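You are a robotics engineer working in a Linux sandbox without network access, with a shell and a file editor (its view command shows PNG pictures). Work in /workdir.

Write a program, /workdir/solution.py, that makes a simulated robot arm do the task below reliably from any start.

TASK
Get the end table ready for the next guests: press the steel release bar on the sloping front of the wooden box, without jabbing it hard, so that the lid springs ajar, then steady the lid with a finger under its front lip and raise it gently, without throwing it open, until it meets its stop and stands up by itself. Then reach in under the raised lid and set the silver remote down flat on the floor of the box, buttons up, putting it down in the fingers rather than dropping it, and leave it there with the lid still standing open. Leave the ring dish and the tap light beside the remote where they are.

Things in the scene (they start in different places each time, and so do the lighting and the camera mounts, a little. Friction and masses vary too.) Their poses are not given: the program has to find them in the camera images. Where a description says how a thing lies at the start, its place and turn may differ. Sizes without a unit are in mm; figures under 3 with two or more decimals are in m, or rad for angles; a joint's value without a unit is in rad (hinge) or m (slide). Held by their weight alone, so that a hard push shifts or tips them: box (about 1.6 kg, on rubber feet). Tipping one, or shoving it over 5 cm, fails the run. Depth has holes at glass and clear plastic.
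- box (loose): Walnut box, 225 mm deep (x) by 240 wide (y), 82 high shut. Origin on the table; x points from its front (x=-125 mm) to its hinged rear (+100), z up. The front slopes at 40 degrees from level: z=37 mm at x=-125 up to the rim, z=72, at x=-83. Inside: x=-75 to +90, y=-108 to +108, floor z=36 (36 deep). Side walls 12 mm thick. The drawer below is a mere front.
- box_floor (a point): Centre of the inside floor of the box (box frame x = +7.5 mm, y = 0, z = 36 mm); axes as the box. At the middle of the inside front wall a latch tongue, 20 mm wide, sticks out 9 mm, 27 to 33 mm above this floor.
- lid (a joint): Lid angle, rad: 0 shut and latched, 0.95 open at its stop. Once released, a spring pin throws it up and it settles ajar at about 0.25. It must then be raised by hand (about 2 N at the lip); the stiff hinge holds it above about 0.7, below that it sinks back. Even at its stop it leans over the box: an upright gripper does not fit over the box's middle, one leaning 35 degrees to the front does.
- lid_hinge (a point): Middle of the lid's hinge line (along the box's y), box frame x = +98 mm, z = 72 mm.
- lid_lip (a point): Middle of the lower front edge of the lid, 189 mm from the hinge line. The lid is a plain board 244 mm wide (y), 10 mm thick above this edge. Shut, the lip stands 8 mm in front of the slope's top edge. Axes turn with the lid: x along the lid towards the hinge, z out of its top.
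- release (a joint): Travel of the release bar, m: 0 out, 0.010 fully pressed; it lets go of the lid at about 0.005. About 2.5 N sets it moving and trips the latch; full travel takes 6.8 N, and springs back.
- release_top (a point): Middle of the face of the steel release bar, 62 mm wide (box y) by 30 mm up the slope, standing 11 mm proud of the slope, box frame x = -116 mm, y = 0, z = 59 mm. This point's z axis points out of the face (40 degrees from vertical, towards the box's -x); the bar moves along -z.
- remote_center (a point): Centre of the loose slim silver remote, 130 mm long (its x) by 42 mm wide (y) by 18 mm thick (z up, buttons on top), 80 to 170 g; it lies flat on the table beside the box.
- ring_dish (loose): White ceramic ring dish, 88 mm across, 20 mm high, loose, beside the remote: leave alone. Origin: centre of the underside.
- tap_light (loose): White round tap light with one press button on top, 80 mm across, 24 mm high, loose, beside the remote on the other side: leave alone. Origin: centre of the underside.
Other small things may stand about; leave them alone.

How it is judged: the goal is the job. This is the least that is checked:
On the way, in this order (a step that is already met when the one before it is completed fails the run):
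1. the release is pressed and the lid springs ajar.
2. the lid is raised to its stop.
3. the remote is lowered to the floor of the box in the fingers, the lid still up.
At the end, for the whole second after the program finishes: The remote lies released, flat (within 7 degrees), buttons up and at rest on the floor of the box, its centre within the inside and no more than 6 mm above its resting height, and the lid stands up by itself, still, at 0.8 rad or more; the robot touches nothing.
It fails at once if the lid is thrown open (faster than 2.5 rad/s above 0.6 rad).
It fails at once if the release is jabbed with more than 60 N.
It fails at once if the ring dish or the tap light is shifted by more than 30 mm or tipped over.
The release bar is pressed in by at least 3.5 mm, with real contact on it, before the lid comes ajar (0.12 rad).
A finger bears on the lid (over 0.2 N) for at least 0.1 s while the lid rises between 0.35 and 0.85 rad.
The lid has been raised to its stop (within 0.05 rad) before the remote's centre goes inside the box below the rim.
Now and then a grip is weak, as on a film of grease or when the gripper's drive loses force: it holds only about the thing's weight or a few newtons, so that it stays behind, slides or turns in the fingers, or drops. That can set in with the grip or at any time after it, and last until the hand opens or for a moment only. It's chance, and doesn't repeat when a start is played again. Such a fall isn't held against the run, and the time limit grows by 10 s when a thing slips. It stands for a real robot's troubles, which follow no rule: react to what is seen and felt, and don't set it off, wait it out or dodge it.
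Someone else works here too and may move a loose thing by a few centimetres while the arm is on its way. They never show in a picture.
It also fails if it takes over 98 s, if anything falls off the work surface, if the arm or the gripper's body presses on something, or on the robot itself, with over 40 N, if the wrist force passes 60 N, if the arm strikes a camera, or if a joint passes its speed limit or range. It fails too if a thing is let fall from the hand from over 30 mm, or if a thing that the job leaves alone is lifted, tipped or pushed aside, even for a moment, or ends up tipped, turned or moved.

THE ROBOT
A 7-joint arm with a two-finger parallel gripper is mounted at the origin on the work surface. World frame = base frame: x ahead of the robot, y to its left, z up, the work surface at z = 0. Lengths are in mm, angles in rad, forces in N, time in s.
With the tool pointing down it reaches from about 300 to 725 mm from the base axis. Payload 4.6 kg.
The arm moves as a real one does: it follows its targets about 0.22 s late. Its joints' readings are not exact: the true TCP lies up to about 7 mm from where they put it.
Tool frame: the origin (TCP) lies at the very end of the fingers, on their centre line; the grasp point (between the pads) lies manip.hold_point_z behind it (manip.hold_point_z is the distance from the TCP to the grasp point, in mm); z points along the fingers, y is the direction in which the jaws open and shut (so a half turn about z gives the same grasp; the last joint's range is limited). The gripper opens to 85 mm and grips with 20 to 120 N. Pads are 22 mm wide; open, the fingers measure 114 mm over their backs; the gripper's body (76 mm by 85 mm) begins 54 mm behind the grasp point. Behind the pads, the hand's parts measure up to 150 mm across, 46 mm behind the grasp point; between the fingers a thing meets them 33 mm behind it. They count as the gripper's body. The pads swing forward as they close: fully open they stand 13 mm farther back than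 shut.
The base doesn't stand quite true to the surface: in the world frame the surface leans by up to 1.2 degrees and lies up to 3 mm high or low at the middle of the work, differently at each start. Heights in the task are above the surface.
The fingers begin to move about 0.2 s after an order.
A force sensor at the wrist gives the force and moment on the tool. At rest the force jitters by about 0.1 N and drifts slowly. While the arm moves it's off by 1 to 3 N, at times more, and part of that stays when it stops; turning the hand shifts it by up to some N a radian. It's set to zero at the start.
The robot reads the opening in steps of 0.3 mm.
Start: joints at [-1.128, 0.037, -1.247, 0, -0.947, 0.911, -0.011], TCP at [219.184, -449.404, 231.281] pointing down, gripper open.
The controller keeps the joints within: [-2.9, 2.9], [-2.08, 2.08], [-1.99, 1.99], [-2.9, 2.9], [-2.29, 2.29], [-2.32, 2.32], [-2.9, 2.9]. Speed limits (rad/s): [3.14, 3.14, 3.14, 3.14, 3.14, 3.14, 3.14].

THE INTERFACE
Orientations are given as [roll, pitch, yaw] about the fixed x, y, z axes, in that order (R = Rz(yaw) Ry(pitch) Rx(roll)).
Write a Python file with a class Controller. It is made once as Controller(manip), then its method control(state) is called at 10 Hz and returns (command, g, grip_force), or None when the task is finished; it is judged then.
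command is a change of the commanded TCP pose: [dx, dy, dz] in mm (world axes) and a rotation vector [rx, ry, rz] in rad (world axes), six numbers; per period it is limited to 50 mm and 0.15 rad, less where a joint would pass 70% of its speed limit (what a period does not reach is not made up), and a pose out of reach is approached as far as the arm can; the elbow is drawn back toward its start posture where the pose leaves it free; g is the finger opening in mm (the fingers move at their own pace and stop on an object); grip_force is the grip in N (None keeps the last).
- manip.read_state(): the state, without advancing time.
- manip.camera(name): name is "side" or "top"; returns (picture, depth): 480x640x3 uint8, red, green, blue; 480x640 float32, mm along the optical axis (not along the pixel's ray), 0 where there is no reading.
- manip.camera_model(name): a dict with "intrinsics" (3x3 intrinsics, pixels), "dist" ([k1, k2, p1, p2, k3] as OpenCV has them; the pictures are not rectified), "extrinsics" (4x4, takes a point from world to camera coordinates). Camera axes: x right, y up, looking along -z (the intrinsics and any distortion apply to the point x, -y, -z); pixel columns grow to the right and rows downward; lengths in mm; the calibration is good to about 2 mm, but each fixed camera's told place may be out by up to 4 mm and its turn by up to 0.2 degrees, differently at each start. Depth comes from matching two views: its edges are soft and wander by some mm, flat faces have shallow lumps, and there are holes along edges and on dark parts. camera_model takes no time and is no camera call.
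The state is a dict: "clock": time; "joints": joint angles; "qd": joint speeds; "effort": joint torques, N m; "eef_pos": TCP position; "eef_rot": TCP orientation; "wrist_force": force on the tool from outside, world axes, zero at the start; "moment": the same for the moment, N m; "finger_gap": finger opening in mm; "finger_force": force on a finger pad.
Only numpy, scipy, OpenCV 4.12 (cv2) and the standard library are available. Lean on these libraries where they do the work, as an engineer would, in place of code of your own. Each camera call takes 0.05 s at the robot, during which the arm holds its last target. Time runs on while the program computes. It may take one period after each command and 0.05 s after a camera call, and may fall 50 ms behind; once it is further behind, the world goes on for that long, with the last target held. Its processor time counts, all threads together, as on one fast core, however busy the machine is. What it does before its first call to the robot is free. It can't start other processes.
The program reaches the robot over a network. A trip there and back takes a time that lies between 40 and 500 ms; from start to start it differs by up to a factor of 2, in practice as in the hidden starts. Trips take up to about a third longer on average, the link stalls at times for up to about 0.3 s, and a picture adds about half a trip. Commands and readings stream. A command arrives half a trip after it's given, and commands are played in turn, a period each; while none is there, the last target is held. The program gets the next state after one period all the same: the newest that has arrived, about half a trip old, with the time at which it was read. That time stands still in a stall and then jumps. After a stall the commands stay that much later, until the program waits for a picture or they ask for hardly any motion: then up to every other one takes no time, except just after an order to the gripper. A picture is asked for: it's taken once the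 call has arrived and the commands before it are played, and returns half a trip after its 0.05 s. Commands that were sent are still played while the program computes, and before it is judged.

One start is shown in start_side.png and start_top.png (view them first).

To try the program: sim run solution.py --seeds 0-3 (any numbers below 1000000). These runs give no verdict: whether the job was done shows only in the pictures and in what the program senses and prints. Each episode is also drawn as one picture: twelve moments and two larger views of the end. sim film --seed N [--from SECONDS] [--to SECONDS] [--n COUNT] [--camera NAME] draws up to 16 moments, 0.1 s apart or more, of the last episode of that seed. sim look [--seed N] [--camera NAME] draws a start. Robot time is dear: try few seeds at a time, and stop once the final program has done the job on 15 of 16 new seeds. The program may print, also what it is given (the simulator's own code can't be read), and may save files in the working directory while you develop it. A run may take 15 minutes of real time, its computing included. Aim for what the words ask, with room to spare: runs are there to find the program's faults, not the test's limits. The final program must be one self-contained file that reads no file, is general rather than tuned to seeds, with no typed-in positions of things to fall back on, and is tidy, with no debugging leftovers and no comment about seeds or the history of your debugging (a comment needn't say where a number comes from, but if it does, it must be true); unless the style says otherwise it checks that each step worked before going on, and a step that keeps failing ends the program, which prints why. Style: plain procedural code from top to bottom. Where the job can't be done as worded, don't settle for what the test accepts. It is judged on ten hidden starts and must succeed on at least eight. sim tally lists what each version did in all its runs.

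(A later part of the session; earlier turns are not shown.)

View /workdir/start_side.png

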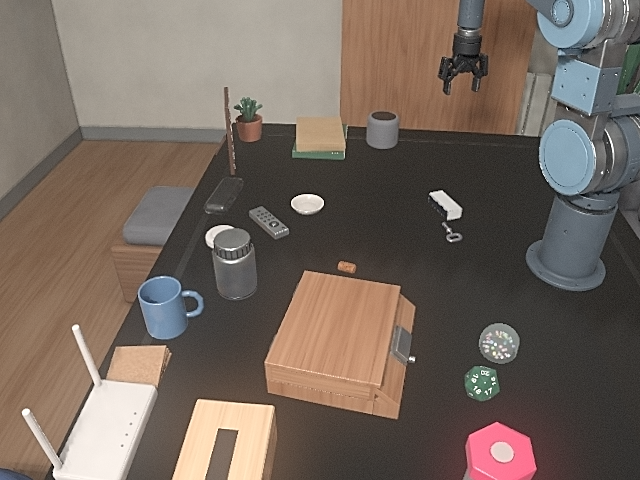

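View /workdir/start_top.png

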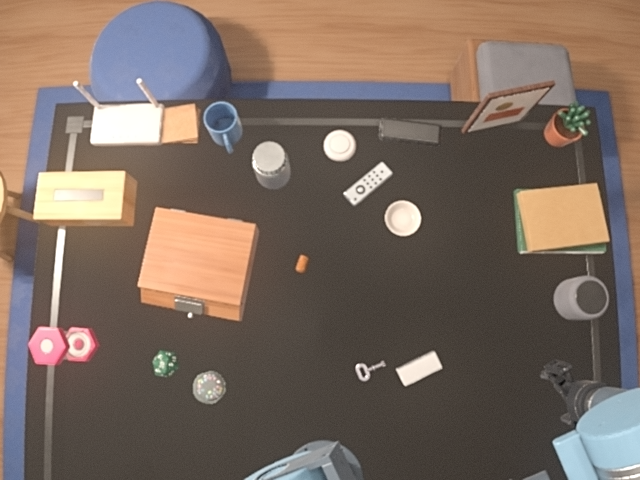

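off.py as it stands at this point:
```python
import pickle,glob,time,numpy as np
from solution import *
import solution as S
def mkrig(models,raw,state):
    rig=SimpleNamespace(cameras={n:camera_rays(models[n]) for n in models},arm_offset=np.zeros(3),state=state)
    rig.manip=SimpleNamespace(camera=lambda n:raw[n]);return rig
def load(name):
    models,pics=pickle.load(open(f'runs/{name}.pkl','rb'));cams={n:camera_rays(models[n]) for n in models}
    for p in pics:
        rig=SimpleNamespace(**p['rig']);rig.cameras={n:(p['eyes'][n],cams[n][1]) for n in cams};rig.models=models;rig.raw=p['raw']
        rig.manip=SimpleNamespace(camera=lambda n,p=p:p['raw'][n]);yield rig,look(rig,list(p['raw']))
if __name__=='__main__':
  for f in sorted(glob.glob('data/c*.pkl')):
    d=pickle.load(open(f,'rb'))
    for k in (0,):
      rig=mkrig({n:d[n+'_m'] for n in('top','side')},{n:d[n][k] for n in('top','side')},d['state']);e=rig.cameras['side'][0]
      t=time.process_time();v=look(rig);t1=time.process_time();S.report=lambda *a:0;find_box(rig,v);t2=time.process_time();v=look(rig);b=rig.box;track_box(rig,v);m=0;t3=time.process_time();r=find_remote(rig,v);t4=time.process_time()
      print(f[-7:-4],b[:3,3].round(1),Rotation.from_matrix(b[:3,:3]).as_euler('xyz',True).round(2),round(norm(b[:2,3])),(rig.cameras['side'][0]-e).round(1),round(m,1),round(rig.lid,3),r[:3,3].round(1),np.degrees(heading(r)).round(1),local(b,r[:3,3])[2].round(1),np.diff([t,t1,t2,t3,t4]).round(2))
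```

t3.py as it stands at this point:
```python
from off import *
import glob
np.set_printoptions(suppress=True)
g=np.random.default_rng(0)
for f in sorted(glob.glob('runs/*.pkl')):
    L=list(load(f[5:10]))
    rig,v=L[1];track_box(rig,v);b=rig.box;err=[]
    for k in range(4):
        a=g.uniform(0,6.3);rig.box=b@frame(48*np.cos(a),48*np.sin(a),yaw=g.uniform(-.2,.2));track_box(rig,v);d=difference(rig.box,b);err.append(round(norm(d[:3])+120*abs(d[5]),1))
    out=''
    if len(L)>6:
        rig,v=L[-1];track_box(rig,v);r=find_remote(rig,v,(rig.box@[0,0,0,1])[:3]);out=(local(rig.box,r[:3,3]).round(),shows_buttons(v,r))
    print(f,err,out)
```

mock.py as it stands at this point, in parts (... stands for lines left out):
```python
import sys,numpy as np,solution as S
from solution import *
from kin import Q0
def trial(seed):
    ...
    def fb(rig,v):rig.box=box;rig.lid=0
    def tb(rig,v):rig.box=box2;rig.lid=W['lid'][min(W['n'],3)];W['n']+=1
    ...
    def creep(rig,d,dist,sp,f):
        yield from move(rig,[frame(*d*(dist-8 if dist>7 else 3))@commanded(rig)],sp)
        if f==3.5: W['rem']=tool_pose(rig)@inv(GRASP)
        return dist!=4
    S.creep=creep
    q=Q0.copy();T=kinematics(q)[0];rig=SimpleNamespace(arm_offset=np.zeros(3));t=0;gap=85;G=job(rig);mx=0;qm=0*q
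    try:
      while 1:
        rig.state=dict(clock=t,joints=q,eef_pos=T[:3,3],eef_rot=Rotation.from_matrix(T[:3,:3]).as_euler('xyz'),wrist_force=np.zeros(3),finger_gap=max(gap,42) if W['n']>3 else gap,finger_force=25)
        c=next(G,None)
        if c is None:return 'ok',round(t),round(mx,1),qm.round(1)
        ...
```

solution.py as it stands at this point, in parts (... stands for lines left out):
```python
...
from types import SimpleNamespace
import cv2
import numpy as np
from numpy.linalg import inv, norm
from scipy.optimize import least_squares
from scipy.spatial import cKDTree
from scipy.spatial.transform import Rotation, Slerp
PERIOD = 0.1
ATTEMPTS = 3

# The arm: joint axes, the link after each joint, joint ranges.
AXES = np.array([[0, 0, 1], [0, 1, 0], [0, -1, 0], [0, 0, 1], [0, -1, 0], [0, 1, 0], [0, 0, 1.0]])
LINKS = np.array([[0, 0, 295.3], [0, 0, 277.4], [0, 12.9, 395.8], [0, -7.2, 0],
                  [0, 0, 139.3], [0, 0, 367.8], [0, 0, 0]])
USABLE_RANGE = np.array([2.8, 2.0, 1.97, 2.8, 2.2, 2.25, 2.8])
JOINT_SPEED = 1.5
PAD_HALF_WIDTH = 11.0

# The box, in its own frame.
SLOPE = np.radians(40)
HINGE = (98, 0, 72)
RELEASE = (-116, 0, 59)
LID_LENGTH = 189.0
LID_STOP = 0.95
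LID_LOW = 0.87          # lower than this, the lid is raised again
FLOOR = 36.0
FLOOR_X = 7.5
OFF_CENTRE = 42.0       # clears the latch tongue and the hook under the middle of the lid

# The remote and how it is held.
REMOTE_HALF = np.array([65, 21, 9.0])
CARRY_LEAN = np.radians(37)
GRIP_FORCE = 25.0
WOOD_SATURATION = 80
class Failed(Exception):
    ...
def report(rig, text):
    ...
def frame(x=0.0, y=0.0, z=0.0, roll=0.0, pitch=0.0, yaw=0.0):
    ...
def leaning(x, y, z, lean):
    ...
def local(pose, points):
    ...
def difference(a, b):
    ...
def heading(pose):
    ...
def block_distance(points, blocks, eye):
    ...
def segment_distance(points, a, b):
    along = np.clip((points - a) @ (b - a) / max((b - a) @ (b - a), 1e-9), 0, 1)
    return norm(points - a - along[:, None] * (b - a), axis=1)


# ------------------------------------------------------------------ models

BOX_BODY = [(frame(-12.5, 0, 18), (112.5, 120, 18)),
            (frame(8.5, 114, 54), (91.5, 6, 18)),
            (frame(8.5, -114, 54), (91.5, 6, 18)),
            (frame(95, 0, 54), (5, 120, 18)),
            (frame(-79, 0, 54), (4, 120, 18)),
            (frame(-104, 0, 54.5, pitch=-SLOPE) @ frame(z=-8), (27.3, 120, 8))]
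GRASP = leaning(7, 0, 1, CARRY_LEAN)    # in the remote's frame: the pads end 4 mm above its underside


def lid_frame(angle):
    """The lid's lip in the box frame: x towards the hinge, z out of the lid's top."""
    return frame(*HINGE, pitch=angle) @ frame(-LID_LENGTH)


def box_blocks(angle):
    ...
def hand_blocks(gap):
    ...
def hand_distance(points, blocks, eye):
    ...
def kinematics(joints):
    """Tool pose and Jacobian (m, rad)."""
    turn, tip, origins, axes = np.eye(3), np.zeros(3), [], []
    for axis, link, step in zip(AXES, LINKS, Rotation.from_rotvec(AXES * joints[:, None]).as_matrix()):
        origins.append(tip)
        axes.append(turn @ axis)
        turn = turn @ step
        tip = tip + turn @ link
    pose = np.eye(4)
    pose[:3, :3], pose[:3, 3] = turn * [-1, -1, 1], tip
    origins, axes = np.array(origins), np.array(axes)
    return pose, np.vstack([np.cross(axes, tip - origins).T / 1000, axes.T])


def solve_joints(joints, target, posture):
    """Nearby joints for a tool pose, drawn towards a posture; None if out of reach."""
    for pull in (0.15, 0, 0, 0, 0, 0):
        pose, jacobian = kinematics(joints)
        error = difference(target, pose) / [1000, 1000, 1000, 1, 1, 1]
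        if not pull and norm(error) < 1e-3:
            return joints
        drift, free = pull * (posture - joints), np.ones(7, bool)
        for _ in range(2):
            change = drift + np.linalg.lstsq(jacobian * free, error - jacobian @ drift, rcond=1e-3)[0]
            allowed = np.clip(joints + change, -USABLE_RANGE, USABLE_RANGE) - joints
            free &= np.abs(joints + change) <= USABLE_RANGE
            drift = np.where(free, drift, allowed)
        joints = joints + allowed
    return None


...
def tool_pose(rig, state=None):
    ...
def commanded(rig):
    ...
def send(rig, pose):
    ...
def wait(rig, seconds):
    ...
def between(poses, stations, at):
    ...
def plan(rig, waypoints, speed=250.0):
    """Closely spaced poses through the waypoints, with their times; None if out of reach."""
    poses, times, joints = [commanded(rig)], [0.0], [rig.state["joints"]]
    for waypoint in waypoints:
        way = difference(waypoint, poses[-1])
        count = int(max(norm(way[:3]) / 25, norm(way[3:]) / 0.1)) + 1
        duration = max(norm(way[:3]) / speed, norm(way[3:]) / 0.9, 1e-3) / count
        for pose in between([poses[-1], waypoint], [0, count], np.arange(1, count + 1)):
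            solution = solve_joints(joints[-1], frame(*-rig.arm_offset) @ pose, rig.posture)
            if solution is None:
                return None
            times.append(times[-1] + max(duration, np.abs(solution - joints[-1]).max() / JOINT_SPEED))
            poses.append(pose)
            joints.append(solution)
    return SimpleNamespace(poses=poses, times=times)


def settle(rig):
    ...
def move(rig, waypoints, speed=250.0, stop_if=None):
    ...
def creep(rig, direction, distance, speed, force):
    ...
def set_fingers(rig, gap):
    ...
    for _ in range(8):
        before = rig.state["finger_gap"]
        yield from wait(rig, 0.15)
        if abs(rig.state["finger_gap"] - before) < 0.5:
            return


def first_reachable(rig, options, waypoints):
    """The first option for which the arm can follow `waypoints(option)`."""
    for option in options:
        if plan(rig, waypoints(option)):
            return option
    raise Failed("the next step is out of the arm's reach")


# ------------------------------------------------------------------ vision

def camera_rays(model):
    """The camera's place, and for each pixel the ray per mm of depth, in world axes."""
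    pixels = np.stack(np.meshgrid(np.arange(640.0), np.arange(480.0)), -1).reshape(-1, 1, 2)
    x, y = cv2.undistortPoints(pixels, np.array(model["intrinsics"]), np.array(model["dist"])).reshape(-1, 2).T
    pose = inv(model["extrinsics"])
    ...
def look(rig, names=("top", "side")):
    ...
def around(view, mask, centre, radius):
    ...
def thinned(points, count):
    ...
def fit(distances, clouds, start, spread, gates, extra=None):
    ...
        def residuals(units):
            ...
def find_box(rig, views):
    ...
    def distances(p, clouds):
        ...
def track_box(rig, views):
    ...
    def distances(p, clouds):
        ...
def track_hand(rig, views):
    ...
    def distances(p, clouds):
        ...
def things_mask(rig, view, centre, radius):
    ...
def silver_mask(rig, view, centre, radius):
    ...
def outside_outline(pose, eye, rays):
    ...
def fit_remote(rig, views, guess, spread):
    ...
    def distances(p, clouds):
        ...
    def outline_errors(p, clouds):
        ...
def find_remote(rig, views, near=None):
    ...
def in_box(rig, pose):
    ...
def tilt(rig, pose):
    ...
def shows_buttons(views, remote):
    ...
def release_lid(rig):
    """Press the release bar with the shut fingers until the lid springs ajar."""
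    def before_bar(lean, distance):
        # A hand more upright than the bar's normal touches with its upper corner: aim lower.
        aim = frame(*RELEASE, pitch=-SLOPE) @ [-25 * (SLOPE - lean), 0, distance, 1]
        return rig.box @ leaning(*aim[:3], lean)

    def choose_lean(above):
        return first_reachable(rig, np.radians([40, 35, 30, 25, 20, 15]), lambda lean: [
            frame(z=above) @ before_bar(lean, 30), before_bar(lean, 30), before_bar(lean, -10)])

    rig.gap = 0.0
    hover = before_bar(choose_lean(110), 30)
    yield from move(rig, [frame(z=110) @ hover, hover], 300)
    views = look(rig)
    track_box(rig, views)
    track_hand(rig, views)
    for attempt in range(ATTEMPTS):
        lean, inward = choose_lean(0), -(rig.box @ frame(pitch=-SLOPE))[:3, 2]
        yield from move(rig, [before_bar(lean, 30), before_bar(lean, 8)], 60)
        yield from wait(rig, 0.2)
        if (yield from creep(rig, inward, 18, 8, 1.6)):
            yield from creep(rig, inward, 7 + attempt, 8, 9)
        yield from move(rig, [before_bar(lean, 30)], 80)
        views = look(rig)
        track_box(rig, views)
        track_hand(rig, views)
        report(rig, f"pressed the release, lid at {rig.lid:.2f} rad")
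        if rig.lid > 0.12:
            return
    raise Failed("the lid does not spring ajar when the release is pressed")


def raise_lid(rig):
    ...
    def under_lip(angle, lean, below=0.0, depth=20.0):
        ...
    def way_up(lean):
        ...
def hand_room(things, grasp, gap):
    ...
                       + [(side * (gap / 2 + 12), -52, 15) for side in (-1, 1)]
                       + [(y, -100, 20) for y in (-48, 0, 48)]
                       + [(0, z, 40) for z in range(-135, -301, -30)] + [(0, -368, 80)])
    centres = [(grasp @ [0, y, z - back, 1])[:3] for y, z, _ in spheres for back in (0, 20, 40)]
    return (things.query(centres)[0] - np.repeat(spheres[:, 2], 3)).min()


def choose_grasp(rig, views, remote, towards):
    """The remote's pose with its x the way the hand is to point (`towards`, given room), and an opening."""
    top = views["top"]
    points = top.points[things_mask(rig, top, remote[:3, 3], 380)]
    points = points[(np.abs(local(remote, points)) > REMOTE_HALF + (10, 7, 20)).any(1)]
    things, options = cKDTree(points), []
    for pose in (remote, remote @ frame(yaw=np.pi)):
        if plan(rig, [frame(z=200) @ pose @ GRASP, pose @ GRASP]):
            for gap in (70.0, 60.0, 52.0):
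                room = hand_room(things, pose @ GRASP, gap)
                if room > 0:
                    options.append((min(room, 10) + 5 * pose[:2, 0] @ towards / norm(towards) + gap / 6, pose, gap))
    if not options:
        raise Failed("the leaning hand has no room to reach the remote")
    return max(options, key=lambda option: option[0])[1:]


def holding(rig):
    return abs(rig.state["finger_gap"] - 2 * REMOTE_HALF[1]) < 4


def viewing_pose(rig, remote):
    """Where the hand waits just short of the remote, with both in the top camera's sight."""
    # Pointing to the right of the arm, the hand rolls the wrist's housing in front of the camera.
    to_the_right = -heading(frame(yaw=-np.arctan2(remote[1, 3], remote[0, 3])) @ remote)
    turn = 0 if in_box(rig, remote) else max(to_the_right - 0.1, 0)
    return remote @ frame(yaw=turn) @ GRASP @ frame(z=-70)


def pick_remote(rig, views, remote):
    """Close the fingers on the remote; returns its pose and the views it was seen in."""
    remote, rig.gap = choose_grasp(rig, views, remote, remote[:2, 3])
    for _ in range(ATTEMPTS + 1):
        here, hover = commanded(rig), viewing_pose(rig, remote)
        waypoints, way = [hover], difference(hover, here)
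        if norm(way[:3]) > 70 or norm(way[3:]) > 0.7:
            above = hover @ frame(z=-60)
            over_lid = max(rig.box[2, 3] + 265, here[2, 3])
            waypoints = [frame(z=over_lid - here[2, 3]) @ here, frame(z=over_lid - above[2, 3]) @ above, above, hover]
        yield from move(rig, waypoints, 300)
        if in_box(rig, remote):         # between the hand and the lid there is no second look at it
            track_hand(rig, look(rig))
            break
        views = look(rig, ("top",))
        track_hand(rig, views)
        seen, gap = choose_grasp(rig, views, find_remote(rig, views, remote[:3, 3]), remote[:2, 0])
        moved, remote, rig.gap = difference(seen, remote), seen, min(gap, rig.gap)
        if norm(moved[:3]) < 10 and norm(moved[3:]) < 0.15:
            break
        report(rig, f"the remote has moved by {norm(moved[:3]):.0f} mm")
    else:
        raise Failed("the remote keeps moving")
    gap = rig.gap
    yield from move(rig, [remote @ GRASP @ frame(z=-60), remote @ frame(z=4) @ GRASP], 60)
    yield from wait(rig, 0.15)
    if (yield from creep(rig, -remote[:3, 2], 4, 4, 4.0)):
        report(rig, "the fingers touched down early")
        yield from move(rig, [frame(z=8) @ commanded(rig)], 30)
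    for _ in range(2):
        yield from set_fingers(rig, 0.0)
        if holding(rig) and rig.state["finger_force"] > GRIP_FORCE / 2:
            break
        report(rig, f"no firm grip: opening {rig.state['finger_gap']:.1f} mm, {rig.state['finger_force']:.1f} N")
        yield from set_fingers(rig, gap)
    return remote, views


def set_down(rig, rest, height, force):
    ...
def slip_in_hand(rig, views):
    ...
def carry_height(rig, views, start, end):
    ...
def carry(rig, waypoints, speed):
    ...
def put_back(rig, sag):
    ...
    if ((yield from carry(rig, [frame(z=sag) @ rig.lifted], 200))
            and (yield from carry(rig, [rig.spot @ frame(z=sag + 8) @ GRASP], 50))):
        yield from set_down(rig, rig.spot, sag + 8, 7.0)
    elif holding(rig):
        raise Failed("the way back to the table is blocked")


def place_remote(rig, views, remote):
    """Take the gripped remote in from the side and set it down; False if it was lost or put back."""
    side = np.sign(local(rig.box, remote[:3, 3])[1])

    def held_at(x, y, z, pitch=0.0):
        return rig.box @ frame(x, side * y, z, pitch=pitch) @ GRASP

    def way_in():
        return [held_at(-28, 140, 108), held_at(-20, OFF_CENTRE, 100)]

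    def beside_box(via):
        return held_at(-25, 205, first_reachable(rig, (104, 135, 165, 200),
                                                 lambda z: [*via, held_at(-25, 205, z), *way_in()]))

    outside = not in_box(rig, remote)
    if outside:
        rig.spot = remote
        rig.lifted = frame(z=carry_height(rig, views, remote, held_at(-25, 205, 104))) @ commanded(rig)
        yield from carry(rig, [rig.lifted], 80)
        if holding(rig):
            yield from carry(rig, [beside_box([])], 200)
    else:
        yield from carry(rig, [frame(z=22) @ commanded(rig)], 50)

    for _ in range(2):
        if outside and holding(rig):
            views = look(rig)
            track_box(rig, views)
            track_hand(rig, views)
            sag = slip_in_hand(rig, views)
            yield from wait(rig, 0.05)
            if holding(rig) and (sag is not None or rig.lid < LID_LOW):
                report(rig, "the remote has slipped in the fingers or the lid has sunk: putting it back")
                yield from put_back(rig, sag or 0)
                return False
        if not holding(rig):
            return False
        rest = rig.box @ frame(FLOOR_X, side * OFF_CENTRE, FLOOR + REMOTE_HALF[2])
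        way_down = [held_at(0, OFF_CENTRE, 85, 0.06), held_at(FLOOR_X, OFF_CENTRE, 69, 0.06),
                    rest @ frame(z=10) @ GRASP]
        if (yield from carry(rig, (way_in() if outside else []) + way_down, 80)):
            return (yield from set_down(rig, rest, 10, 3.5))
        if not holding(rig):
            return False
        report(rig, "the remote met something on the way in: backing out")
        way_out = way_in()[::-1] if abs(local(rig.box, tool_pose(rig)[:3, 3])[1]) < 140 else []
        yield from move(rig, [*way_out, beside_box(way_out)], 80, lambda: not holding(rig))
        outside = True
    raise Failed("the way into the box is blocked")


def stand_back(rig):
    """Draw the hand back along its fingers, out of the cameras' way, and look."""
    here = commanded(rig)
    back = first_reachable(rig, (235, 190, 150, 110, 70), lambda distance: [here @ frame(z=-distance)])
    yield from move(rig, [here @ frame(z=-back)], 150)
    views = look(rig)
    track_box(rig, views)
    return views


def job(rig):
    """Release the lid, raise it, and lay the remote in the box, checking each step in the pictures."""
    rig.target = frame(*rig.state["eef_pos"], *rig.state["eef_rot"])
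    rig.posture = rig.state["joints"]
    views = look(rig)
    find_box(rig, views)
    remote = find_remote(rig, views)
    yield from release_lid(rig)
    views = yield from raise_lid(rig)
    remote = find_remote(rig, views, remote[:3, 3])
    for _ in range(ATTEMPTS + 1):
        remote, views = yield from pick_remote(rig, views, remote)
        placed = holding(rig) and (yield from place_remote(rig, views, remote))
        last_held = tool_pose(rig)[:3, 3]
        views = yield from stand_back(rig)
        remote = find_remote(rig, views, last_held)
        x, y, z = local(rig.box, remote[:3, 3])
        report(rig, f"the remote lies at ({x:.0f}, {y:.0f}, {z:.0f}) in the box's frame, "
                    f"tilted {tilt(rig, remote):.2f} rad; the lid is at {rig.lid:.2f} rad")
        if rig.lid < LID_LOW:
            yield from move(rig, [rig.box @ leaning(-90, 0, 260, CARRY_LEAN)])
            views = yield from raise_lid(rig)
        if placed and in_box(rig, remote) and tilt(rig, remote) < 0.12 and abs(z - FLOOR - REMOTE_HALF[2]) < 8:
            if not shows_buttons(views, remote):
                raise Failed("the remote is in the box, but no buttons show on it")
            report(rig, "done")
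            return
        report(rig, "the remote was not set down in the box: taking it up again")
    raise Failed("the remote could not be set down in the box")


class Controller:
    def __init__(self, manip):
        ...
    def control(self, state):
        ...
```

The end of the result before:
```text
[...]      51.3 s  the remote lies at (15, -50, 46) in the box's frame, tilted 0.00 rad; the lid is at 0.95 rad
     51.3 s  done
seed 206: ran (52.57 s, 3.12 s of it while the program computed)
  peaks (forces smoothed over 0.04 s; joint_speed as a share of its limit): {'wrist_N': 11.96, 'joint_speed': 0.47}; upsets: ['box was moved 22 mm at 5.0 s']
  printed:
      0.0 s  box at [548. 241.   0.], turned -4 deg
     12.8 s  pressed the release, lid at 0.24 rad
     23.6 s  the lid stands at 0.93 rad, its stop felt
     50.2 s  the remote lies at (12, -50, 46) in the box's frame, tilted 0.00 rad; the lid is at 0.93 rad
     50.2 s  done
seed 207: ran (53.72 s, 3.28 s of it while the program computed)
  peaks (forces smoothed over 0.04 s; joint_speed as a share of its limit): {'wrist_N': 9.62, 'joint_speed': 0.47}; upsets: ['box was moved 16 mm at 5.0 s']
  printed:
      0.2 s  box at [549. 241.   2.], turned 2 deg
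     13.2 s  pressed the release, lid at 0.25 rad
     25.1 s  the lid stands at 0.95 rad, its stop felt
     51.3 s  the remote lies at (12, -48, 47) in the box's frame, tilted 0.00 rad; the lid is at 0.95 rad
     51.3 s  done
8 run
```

```bash
cd /workdir; sim run solution.py --seeds 208-215 | grep -v drawn; sim tally | tail -2; python3 - <<'E'
import cv2,glob,numpy as np
ims=[]
for s in range(200,216):
    f=sorted(glob.glob(f'pics/film_*_{s}.png'))[-1];im=cv2.imread(f)[675:]
    t=np.hstack([im[90:340,90:510],im[110:360,760:1060]]);cv2.putText(t,str(s),(4,20),0,.7,(0,255,255),2);ims.append(t)
ims+=[ims[0]*0]*2
cv2.imwrite('pics/ends.png',np.vstack([np.hstack(ims[i:i+3]) for i in range(0,18,3)]))
E
```

View /workdir/pics/ends.png

```text
seed 208: ran (51.85 s, 4.22 s of it while the program computed)
  peaks (forces smoothed over 0.04 s; joint_speed as a share of its limit): {'wrist_N': 9.98, 'joint_speed': 0.49}
  printed:
      0.1 s  box at [553. 242.   8.], turned 1 deg
     12.2 s  pressed the release, lid at 0.24 rad
     23.0 s  the lid stands at 0.94 rad, its stop felt
     49.2 s  the remote lies at (12, -49, 46) in the box's frame, tilted 0.00 rad; the lid is at 0.94 rad
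     49.2 s  done
seed 209: stopped at 98.01 s: out of time (98.01 s, 7.42 s of it while the program computed)
  peaks (forces smoothed over 0.04 s; joint_speed as a share of its limit): {'wrist_N': 15.3, 'joint_speed': 0.47}
  printed:
      0.3 s  box at [ 496. -225.    1.], turned -11 deg
     12.3 s  pressed the release, lid at 0.24 rad
     23.3 s  the lid stands at 0.93 rad, its stop felt
     39.0 s  the remote has slipped in the fingers or the lid has sunk: putting it back
     50.8 s  the remote lies at (27, 394, 4) in the box's frame, tilted 0.00 rad; the lid is at 0.63 rad
     63.5 s  the lid stands at 0.93 rad, its stop felt
     63.5 s  the remote was not set down in the box: taking it up again
     78.4 s  the remote has slipped in the fingers or the lid has sunk: putting it back
     91.0 s  the remote lies at (25, 395, 3) in the box's frame, tilted 0.00 rad; the lid is at 0.63 rad
seed 210: ran (52.94 s, 5.18 s of it while the program computed)
  peaks (forces smoothed over 0.04 s; joint_speed as a share of its limit): {'wrist_N': 11.5, 'joint_speed': 0.47}; upsets: ['box was moved 23 mm at 5.0 s']
  printed:
      0.3 s  box at [ 560. -228.    2.], turned 3 deg
     12.8 s  pressed the release, lid at 0.24 rad
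     24.0 s  the lid stands at 0.94 rad, its stop felt
     50.3 s  the remote lies at (12, 47, 43) in the box's frame, tilted 0.00 rad; the lid is at 0.94 rad
     50.3 s  done
seed 211: ran (55.06 s, 5.48 s of it while the program computed)
  peaks (forces smoothed over 0.04 s; joint_speed as a share of its limit): {'wrist_N': 8.28, 'joint_speed': 0.48}; upsets: ['box was moved 22 mm at 5.6 s']
  printed:
      0.2 s  box at [552. 221.  -2.], turned 3 deg
     13.8 s  pressed the release, lid at 0.25 rad
     25.4 s  the lid stands at 0.95 rad, its stop felt
     52.2 s  the remote lies at (13, -48, 46) in the box's frame, tilted 0.00 rad; the lid is at 0.95 rad
     52.2 s  done
seed 212: ran (58.58 s, 4.25 s of it while the program computed)
  peaks (forces smoothed over 0.04 s; joint_speed as a share of its limit): {'wrist_N': 9.2, 'joint_speed': 0.48}
  printed:
      0.0 s  box at [ 442. -326.    4.], turned 6 deg
     11.4 s  pressed the release, lid at 0.24 rad
     23.6 s  the lid stands at 0.95 rad, its stop felt
     36.1 s  no firm grip: opening 41.9 mm, 7.7 N
     55.9 s  the remote lies at (6, 47, 42) in the box's frame, tilted 0.00 rad; the lid is at 0.95 rad
     55.9 s  done
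seed 213: ran (54.57 s, 5.28 s of it while the program computed)
  peaks (forces smoothed over 0.04 s; joint_speed as a share of its limit): {'wrist_N': 11.13, 'joint_speed': 0.46}
  printed:
      0.7 s  box at [ 572. -115.    9.], turned -3 deg
     13.2 s  pressed the release, lid at 0.24 rad
     25.0 s  the lid stands at 0.94 rad, its stop felt
     52.1 s  the remote lies at (7, 46, 44) in the box's frame, tilted 0.00 rad; the lid is at 0.94 rad
     52.1 s  done
seed 214: ran (68.54 s, 6.44 s of it while the program computed)
  peaks (forces smoothed over 0.04 s; joint_speed as a share of its limit): {'wrist_N': 9.91, 'joint_speed': 0.47}; upsets: ['box was moved 24 mm at 5.9 s']
  printed:
      0.6 s  box at [561. 268.   2.], turned 9 deg
     13.6 s  pressed the release, lid at 0.25 rad
     25.4 s  the lid stands at 0.95 rad, its stop felt
     40.9 s  the remote lies at (-159, -368, 10) in the box's frame, tilted 0.00 rad; the lid is at 0.95 rad
     40.9 s  the remote was not set down in the box: taking it up again
     65.7 s  the remote lies at (9, -47, 46) in the box's frame, tilted 0.00 rad; the lid is at 0.95 rad
     65.7 s  done
seed 215: ran (72.23 s, 5.17 s of it while the program computed)
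  peaks (forces smoothed over 0.04 s; joint_speed as a share of its limit): {'wrist_N': 8.94, 'joint_speed': 0.46}; upsets: ['box was moved 25 mm at 4.5 s']
  printed:
      0.3 s  box at [580. 228.   0.], turned 8 deg
     12.7 s  pressed the release, lid at 0.24 rad
     24.0 s  the lid stands at 0.94 rad, its stop felt
     36.1 s  no firm grip: opening 41.9 mm, 4.0 N
     41.9 s  the remote lies at (5, -545, 8) in the box's frame, tilted 0.00 rad; the lid is at 0.94 rad
     41.9 s  the remote was not set down in the box: taking it up again
     69.6 s  the remote lies at (13, -46, 46) in the box's frame, tilted 0.00 rad; the lid is at 0.95 rad
     69.6 s  done
8 run
version 12, solution.py: 8 runs, on seeds 100-107; peak wrist force 13 N, highest fall 0 mm, largest shift of a thing to be left alone 0 mm
version 13, solution.py as it stands: 16 runs, on seeds 200-215; peak wrist force 15 N, highest fall 25 mm, largest shift of a thing to be left alone 0 mm
```

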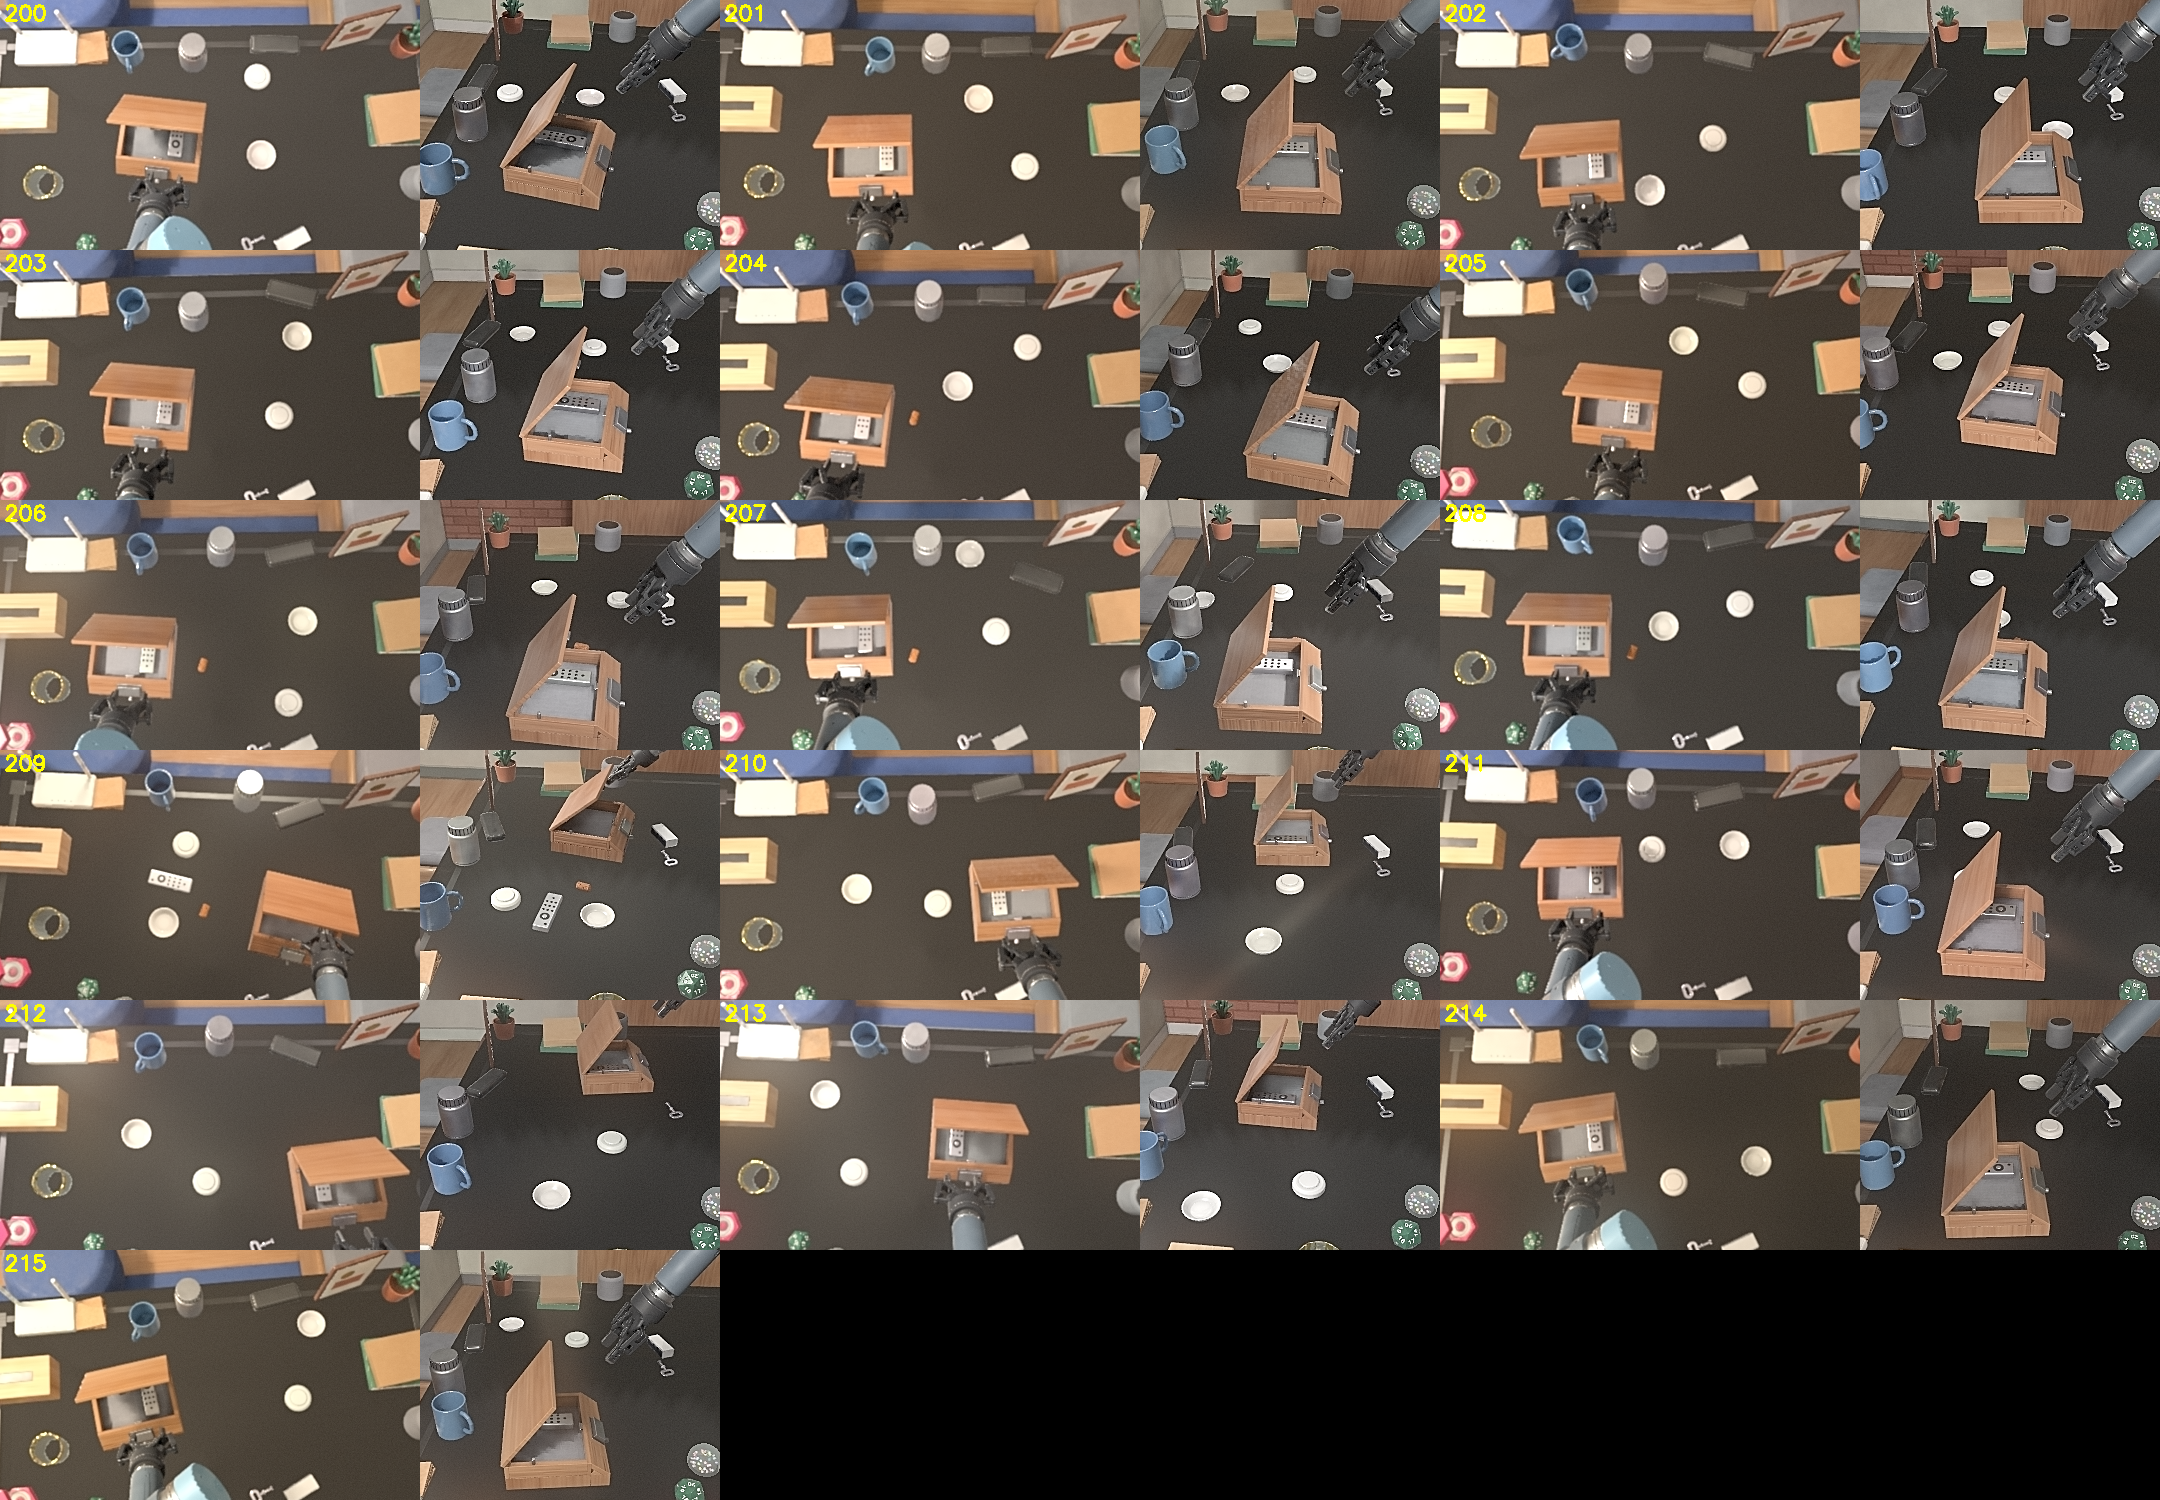

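```bash
cd /workdir; sim film --seed 209 --from 24 --to 39 --n 16 --camera side
```

```text
picture: /workdir/pics/part_2_209.png
```

View /workdir/pics/part_2_209.png

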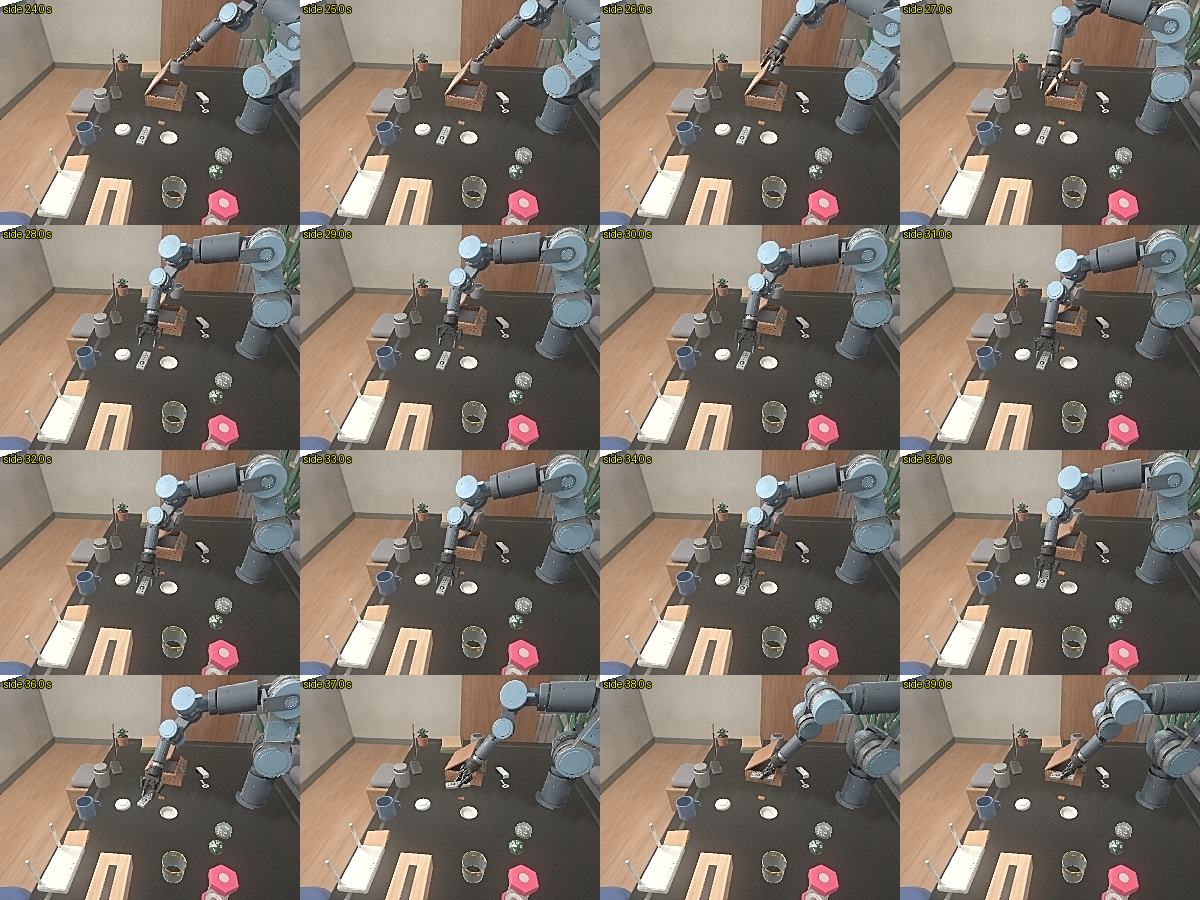

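```bash
cd /workdir; cat > wr.py <<'E'
from off import *
import glob,kin
from scipy.spatial import cKDTree
def f6(q):
    R=np.eye(3);p=np.zeros(3)
    for i in range(5):
        R=R@Rotation.from_rotvec(AXES[i]*q[i]).as_matrix();p=p+R@LINKS[i]
    T=np.eye(4);T[:3,:3]=R;T[:3,3]=p;return T
A=[]
for f in glob.glob('runs/*.pkl'):
    for rig,v in list(load(f[5:10]))[1:]:
        for w in v.values():
            L=local(frame(*rig.arm_offset)@f6(rig.state['joints']),w.points[w.seen&(w.points[...,2]>250)]);A.append(L[(np.hypot(L[:,0],L[:,2])<48)&(abs(L[:,1])<220)][::5])
A=np.vstack(A);lo,hi=np.percentile(A[:,1],[1,99]);print('wrist housing along its axis',round(lo),round(hi))
g=np.mgrid[0:190:8,-122:123:8].reshape(2,-1).T;lid=np.c_[g,np.full(len(g),10),np.ones(len(g))]@lid_frame(.95).T
def gap(box,rem):
    tree=cKDTree((lid@box.T)[:,:3]);side=np.sign(local(box,rem[:3,3])[1])
    if rem[:2,0]@rem[:2,3]<0: rem=rem@frame(yaw=np.pi)
    W=[leaning(550,0,270,.6),frame(z=200)@rem@GRASP,rem@GRASP,frame(z=50)@rem@GRASP,box@frame(-25,side*205,104)@GRASP]
    q=kin.Q0.copy();q[0]=0;best=(999,)
    for _ in range(6): q,_e=kin.ik(q,W[0][:3,3],W[0][:3,:3])
    for t,T in zip(np.linspace(0,4,61),between(W,range(5),np.linspace(0,4,61))):
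        q,_e=kin.ik(q,T[:3,3],T[:3,:3],.3)
        if t>=1: best=min(best,(round(tree.query(np.array([(f6(q)@[0,y,0,1])[:3] for y in np.linspace(lo+25,hi-25,6)]))[0].min()-48),round(t,1)))
    return best
b=frame(496,-225,0,yaw=np.radians(-11));print('209',gap(b,b@frame(27,394,9,yaw=np.radians(90))))
lay=[(609,144,-11,609,-219),(568,-196,11,643,252),(536,246,-10,599,-271),(532,-181,2,663,114),(574,210,-9,678,-153),(508,-291,-4,536,151),(526,283,-3,597,-190),(552,-242,-6,629,143),(460,338,7,590,-147),(532,-203,7,693,108),(593,128,-11,632,-211),(546,155,-8,541,-294),(496,-225,-11,598,157)]
R=np.array([[gap(frame(x,y,yaw=np.radians(a)),frame(u,v,9,yaw=w))[0] for w in np.radians(np.arange(0,180,10))] for x,y,a,u,v in lay])
print(R.min(1),(R<0).mean(),(R<15).mean())
E
python3 wr.py
```

```text
wrist housing along its axis -154 19
209 (-46, np.float64(2.1))
[ 37 -15 116 -40  52 -27 109 -37 114 -39  31  94 -44] 0.0811965811965812 0.1282051282051282
```

```bash
cd /workdir; cat > wr2.py <<'E'
exec(open('wr.py').read().split("A=[]")[0]);lo,hi=-154,19
g=np.mgrid[0:190:8,-122:123:8].reshape(2,-1).T;lid=np.c_[g,np.full(len(g),10),np.ones(len(g))]@lid_frame(.95).T
def gap(box,rem,lean=CARRY_LEAN):
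    G=leaning(7,0,1,lean)
    tree=cKDTree((lid@box.T)[:,:3]);side=np.sign(local(box,rem[:3,3])[1])
    W=[leaning(550,0,270,.6),frame(z=200)@rem@G,rem@G,frame(z=50)@rem@G,box@frame(-25,side*205,104)@G]
    q=kin.Q0.copy();q[0]=0;d=[]
    for _ in range(6): q,_e=kin.ik(q,W[0][:3,3],W[0][:3,:3])
    for t,T in zip(np.linspace(0,4,81),between(W,range(5),np.linspace(0,4,81))):
        q=solve_joints(q,T,kin.Q0)
        if q is None:return None
        d.append(round(tree.query(np.array([(f6(q)@[0,y,0,1])[:3] for y in np.linspace(lo+25,hi-25,6)]))[0].min()-48))
    return min(d[20:61]),min(d[60:])
lay=[(568,-196,11,643,252),(532,-181,2,663,114),(508,-291,-4,536,151),(552,-242,-6,629,143),(532,-203,7,693,108),(496,-225,-11,598,157),(609,144,-11,609,-219),(593,128,-11,632,-211)]
for x,y,a,u,v in lay:
    print(x,y,a,u,v)
    for w in range(-90,91,15):
        b=frame(x,y,yaw=np.radians(a));r=frame(u,v,9,yaw=np.arctan2(v,u)+np.radians(w));g1=gap(b,r)
        if g1 is None or min(g1)<30: print('   rel',w,g1,'flipped',gap(b,r@frame(yaw=np.pi)),'lean30',gap(b,r,.52),'lean15',gap(b,r,.26))
E
python3 wr2.py
```

```text
568 -196 11 643 252
   rel 45 (-8, 10) flipped None lean30 (24, 53) lean15 (143, 138)
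   rel 60 (-12, 1) flipped None lean30 (37, 45) lean15 (147, 132)
   rel 75 (36, 5) flipped (459, 227) lean30 (72, 46) lean15 (159, 128)
   rel 90 (91, 10) flipped (446, 223) lean30 (115, 49) lean15 (177, 125)
532 -181 2 663 114
   rel 30 (14, 36) flipped None lean30 (3, 50) lean15 (88, 131)
   rel 45 (-17, 8) flipped None lean30 (-12, 39) lean15 (89, 126)
   rel 60 (-41, -1) flipped None lean30 (4, 41) lean15 (97, 124)
   rel 75 (8, 3) flipped (344, 223) lean30 (43, 44) lean15 (112, 123)
   rel 90 (63, 10) flipped (328, 220) lean30 (87, 48) lean15 (132, 123)
508 -291 -4 536 151
   rel 75 (-21, 5) flipped (441, 239) lean30 (7, 46) lean15 (105, 127)
   rel 90 (-8, 8) flipped (438, 237) lean30 (25, 44) lean15 (113, 123)
552 -242 -6 629 143
   rel 60 (-13, 8) flipped (390, 232) lean30 (-11, 36) lean15 (77, 118)
   rel 75 (-31, 0) flipped (392, 231) lean30 (0, 40) lean15 (84, 116)
   rel 90 (24, 7) flipped (385, 230) lean30 (43, 45) lean15 (99, 116)
532 -203 7 693 108
   rel 15 (0, 34) flipped None lean30 (17, 69) lean15 (119, 144)
   rel 30 (-18, 12) flipped None lean30 (-1, 51) lean15 (113, 137)
   rel 45 (-42, -2) flipped None lean30 (3, 45) lean15 (116, 132)
   rel 60 (-17, 1) flipped None lean30 (30, 44) lean15 (126, 129)
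   rel 75 (32, 5) flipped (374, 218) lean30 (68, 47) lean15 (142, 127)
   rel 90 (86, 10) flipped (358, 214) lean30 (112, 49) lean15 (162, 126)
496 -225 -11 598 157
   rel 45 (19, 29) flipped (393, 229) lean30 (3, 43) lean15 (84, 125)
   rel 60 (-33, -2) flipped (400, 229) lean30 (-14, 37) lean15 (84, 120)
   rel 75 (-10, 2) flipped (398, 228) lean30 (18, 42) lean15 (94, 118)
   rel 90 (44, 8) flipped (389, 227) lean30 (61, 47) lean15 (111, 119)
609 144 -11 609 -219
593 128 -11 632 -211
```

```bash
cd /workdir; cp solution.py v13.py; python3 - <<'E'
s=open('solution.py').read()
def rep(a,b):
    global s
    assert s.count(a)==1,a
    s=s.replace(a,b)
def span(a,b,new):
    global s
    i=s.index(a);j=s.index(b,i) if b else len(s)
    s=s[:i]+new+s[j:]
rep("PAD_HALF_WIDTH = 11.0\n","""PAD_HALF_WIDTH = 11.0
HOUSING_REACH = 130.0   # the motor of the sixth joint sticks out along its axis
HOUSING_RADIUS = 48.0
""")
rep("FLOOR = 36.0\n","BESIDE_HEIGHTS = (104, 135, 165, 200)   # close to the base, the hand can lean only higher up\nFLOOR = 36.0\n")
rep("GRASP = leaning(7, 0, 1, CARRY_LEAN)    # in the remote's frame: the pads end 4 mm above its underside\n",
"""
# Grasps in the remote's frame; the pads end 4 mm above its underside.
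GRASP = leaning(7, 0, 1, CARRY_LEAN)
UPRIGHT_GRASP = leaning(2, 0, -3.5, np.radians(12))
""")
rep('''    """Tool pose and Jacobian (m, rad)."""''','''    """Tool pose, Jacobian (m, rad), and points along the wrist's motor housing."""''')
rep("    return pose, np.vstack([np.cross(axes, tip - origins).T / 1000, axes.T])\n",
"""    housing = origins[5] - np.linspace(0, HOUSING_REACH, 6)[:, None] * axes[5]
    return pose, np.vstack([np.cross(axes, tip - origins).T / 1000, axes.T]), housing
""")
rep("pose, jacobian = kinematics","pose, jacobian, _ = kinematics")
rep(", times=times)",", times=times, joints=joints)")
span("def first_reachable","# ------------------------------------------------------------------ vision",'''def feasible(rig, waypoints, margin=10.0):
    """Whether the arm can follow the waypoints with its wrist `margin` clear of the lid."""
    path = plan(rig, waypoints)
    if path is None:
        return False
    lid, half = box_blocks(rig.lid)[-1]
    housing = np.vstack([kinematics(joints)[2] for joints in path.joints[1:]]) + rig.arm_offset
    room = norm(np.maximum(np.abs(local(rig.box @ lid, housing)) - half, 0), axis=1).min()
    return room > HOUSING_RADIUS + margin


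def first_feasible(rig, options, waypoints):
    """The first option for which the arm can follow `waypoints(option)`."""
    for option in options:
        if feasible(rig, waypoints(option)):
            return option
    raise Failed("the arm has no clear way to its next pose")


''')
s=s.replace("first_reachable","first_feasible")
span("def choose_grasp","def holding",'''def things_around(rig, views, remote):
    top = views["top"]
    points = top.points[things_mask(rig, top, remote[:3, 3], 380)]
    return points[(np.abs(local(remote, points)) > REMOTE_HALF + (10, 7, 20)).any(1)]


def bearing(remote):
    """How far to the left of straight away from the base the remote's x points."""
    return heading(frame(yaw=-np.arctan2(remote[1, 3], remote[0, 3])) @ remote)


def viewing_pose(rig, remote, grasp):
    """Where the hand waits just short of the remote, with both in the top camera's sight."""
    # Pointing to the right, the hand would roll the wrist's housing in front of the camera.
    as_it_lies = in_box(rig, remote) or (grasp is GRASP and bearing(remote) > -0.1)
    return remote @ frame(yaw=0 if as_it_lies else -0.1 - bearing(remote)) @ GRASP @ frame(z=-70)


def beside_box(rig, remote, height):
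    """The hand's pose with the remote waiting beside the box, on the side it comes from."""
    return rig.box @ frame(-25, 205 * np.sign(local(rig.box, remote[:3, 3])[1]), height) @ GRASP


def choose_grasp(rig, views, remote, towards):
    """The remote's pose with its x the way the hand is to point, the grasp and the opening.

    The leaning grasp, pointing along `towards`, is preferred; the upright one only serves to turn the remote.
    """
    things = cKDTree(things_around(rig, views, remote))
    ends = sorted((remote, remote @ frame(yaw=np.pi)), key=lambda pose: -pose[:2, 0] @ towards)
    for grasp in (GRASP,) if in_box(rig, remote) else (GRASP, UPRIGHT_GRASP):
        for pose in ends:
            rooms = {gap: hand_room(things, pose @ grasp, gap) for gap in (70.0, 60.0, 52.0)}
            gap = max(rooms, key=lambda gap: min(rooms[gap], 5) + gap / 6)
            if rooms[gap] < 0 or abs(bearing(pose)) > 2.0:
                continue
            hover = viewing_pose(rig, pose, grasp)
            way = [frame(z=200) @ hover, hover, pose @ grasp @ frame(z=-60), pose @ grasp]
            onward = [[]]
            if grasp is GRASP and not in_box(rig, pose):
                onward = [[frame(z=44) @ pose @ grasp, beside_box(rig, pose, z)] for z in BESIDE_HEIGHTS]
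            if feasible(rig, way, 20) and any(feasible(rig, way + rest, 20) for rest in onward):
                return pose, grasp, gap
    raise Failed("the hand has no room to reach the remote")


''')
i=s.index("def viewing_pose(rig, remote):");s=s[:i]+s[s.index("def pick_remote"):]
rep('''returns its pose and the views it was seen in."""
    remote, rig.gap = choose''','''returns its pose, the grasp and the views it was last seen in."""
    remote, grasp, rig.gap = choose''')
rep("viewing_pose(rig, remote)\n","viewing_pose(rig, remote, grasp)\n")
rep("        seen, gap = choose_grasp(","        seen, grasp, gap = choose_grasp(")
rep("[remote @ GRASP @ frame(z=-60), remote @ frame(z=4) @ GRASP], 60)","[remote @ grasp @ frame(z=-60), remote @ frame(z=4) @ grasp], 60)")
rep("    return remote, views\n","    return remote, grasp, views\n")
rep('''        if norm(moved[:3]) < 10 and norm(moved[3:]) < 0.15:''','''        if norm(moved[:3]) < 10 and norm(moved[3:]) < 0.15:''')
rep("def place_remote(",'''def turn_remote(rig, things, remote):
    """Lay the remote, held upright, down again so that the leaning hand can take it clear of the lid."""
    def room(pose):
        return (np.abs(local(pose, things)[:, :2]) - REMOTE_HALF[:2]).max(1).min()

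    places = [remote @ frame(shift) for shift in (0, -35, 35)]
    places = [place @ frame(yaw=angle - bearing(place)) for angle in (-0.2, -0.5, -0.8) for place in places]
    rest = max(places, key=lambda pose: min(room(pose), 18))
    if room(rest) < 6:
        raise Failed("there is no room to turn the remote")
    report(rig, "turning the remote for a grasp that keeps the wrist clear of the lid")
    way = [remote @ frame(z=42), rest @ frame(z=42), rest @ frame(z=6)]
    if (yield from carry(rig, [pose @ UPRIGHT_GRASP for pose in way], 70)):
        yield from set_down(rig, rest, 6, 3.5)
    elif holding(rig):
        raise Failed("the remote met something while it was being turned")


def place_remote(''')
span("    def beside_box(via):","    outside = not in_box",'''    def waiting_pose(via):
        height = first_feasible(rig, BESIDE_HEIGHTS, lambda z: [*via, beside_box(rig, remote, z), *way_in()])
        return beside_box(rig, remote, height)

''')
rep("remote, held_at(-25, 205, 104))) @","remote, beside_box(rig, remote, 0))) @")
rep("[beside_box([])]","[waiting_pose([])]")
rep("beside_box(way_out)]","waiting_pose(way_out)]")
span("def stand_back","    views = look(rig)\n    track_box(rig, views)\n    return views",'''def stand_back(rig):
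    """Draw the hand back along its fingers, out of the cameras' way, and look."""
    here = commanded(rig)

    def way_back(distance):
        leant = frame(*here[:3, 3], yaw=heading(here)) @ leaning(0, 0, 0, CARRY_LEAN)
        return [here @ frame(z=-40), leant @ frame(z=-distance)]

    yield from move(rig, way_back(first_feasible(rig, (235, 190, 150, 110, 70), way_back)), 150)
''')
rep('''    for _ in range(ATTEMPTS + 1):
        remote, views = yield from pick_remote(rig, views, remote)
        placed = holding(rig) and (yield from place_remote(rig, views, remote))
''','''    for _ in range(ATTEMPTS + 2):
        things, placed = things_around(rig, views, remote), False
        remote, grasp, views = yield from pick_remote(rig, views, remote)
        if holding(rig) and grasp is GRASP:
            placed = yield from place_remote(rig, views, remote)
        elif holding(rig):
            yield from turn_remote(rig, np.vstack([things, things_around(rig, views, remote)]), remote)
''')
rep('"the remote was not set down in the box: taking it up again"','"the remote has not been set down in the box yet: taking it up again"')
rep('''        report(rig, "the remote has slipped in the fingers or the lid has sunk: putting it back")
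''','''        trouble = "the lid has sunk" if sag is None else "the remote has slipped in the fingers"
                report(rig, f"{trouble}: putting the remote back")
''')
open('solution.py','w').write(s)

m=open('mock.py').read()
m=m.replace("W['rem']=tool_pose(rig)@inv(GRASP)","W['rem']=tool_pose(rig)@inv(GRASP if dist==18 else UPRIGHT_GRASP);W['turn']+=dist!=18").replace("n=0)","n=0,turn=0)").replace("return 'ok',round(t),round(mx,1),qm.round(1)","return 'ok',round(t),round(mx,1),qm.round(1),W['turn'],room")
m=m.replace("mx=0;","mx=0;room=999;").replace("        mx=max(","        lid,half=box_blocks(rig.lid)[-1];room=min(room,norm(np.maximum(abs(local(rig.box@lid,kinematics(q1)[2]))-half,0),axis=1).min()-48)\n        mx=max(")
m+="    print('turns',np.bincount([r[4] for r in ok]),'least lid room',np.sort([r[5] for r in ok])[:10].round())\n"
open('mock.py','w').write(m)
E
OMP_NUM_THREADS=1 python3 mock.py | tail -20; awk 'length>120' solution.py
```

```text
240 50 1.9 [1.9 1.1 2.  1.1 2.2 1.7 2.3]
turns [230  10] least lid room [11. 16. 19. 22. 23. 23. 24. 26. 29. 31.]
```

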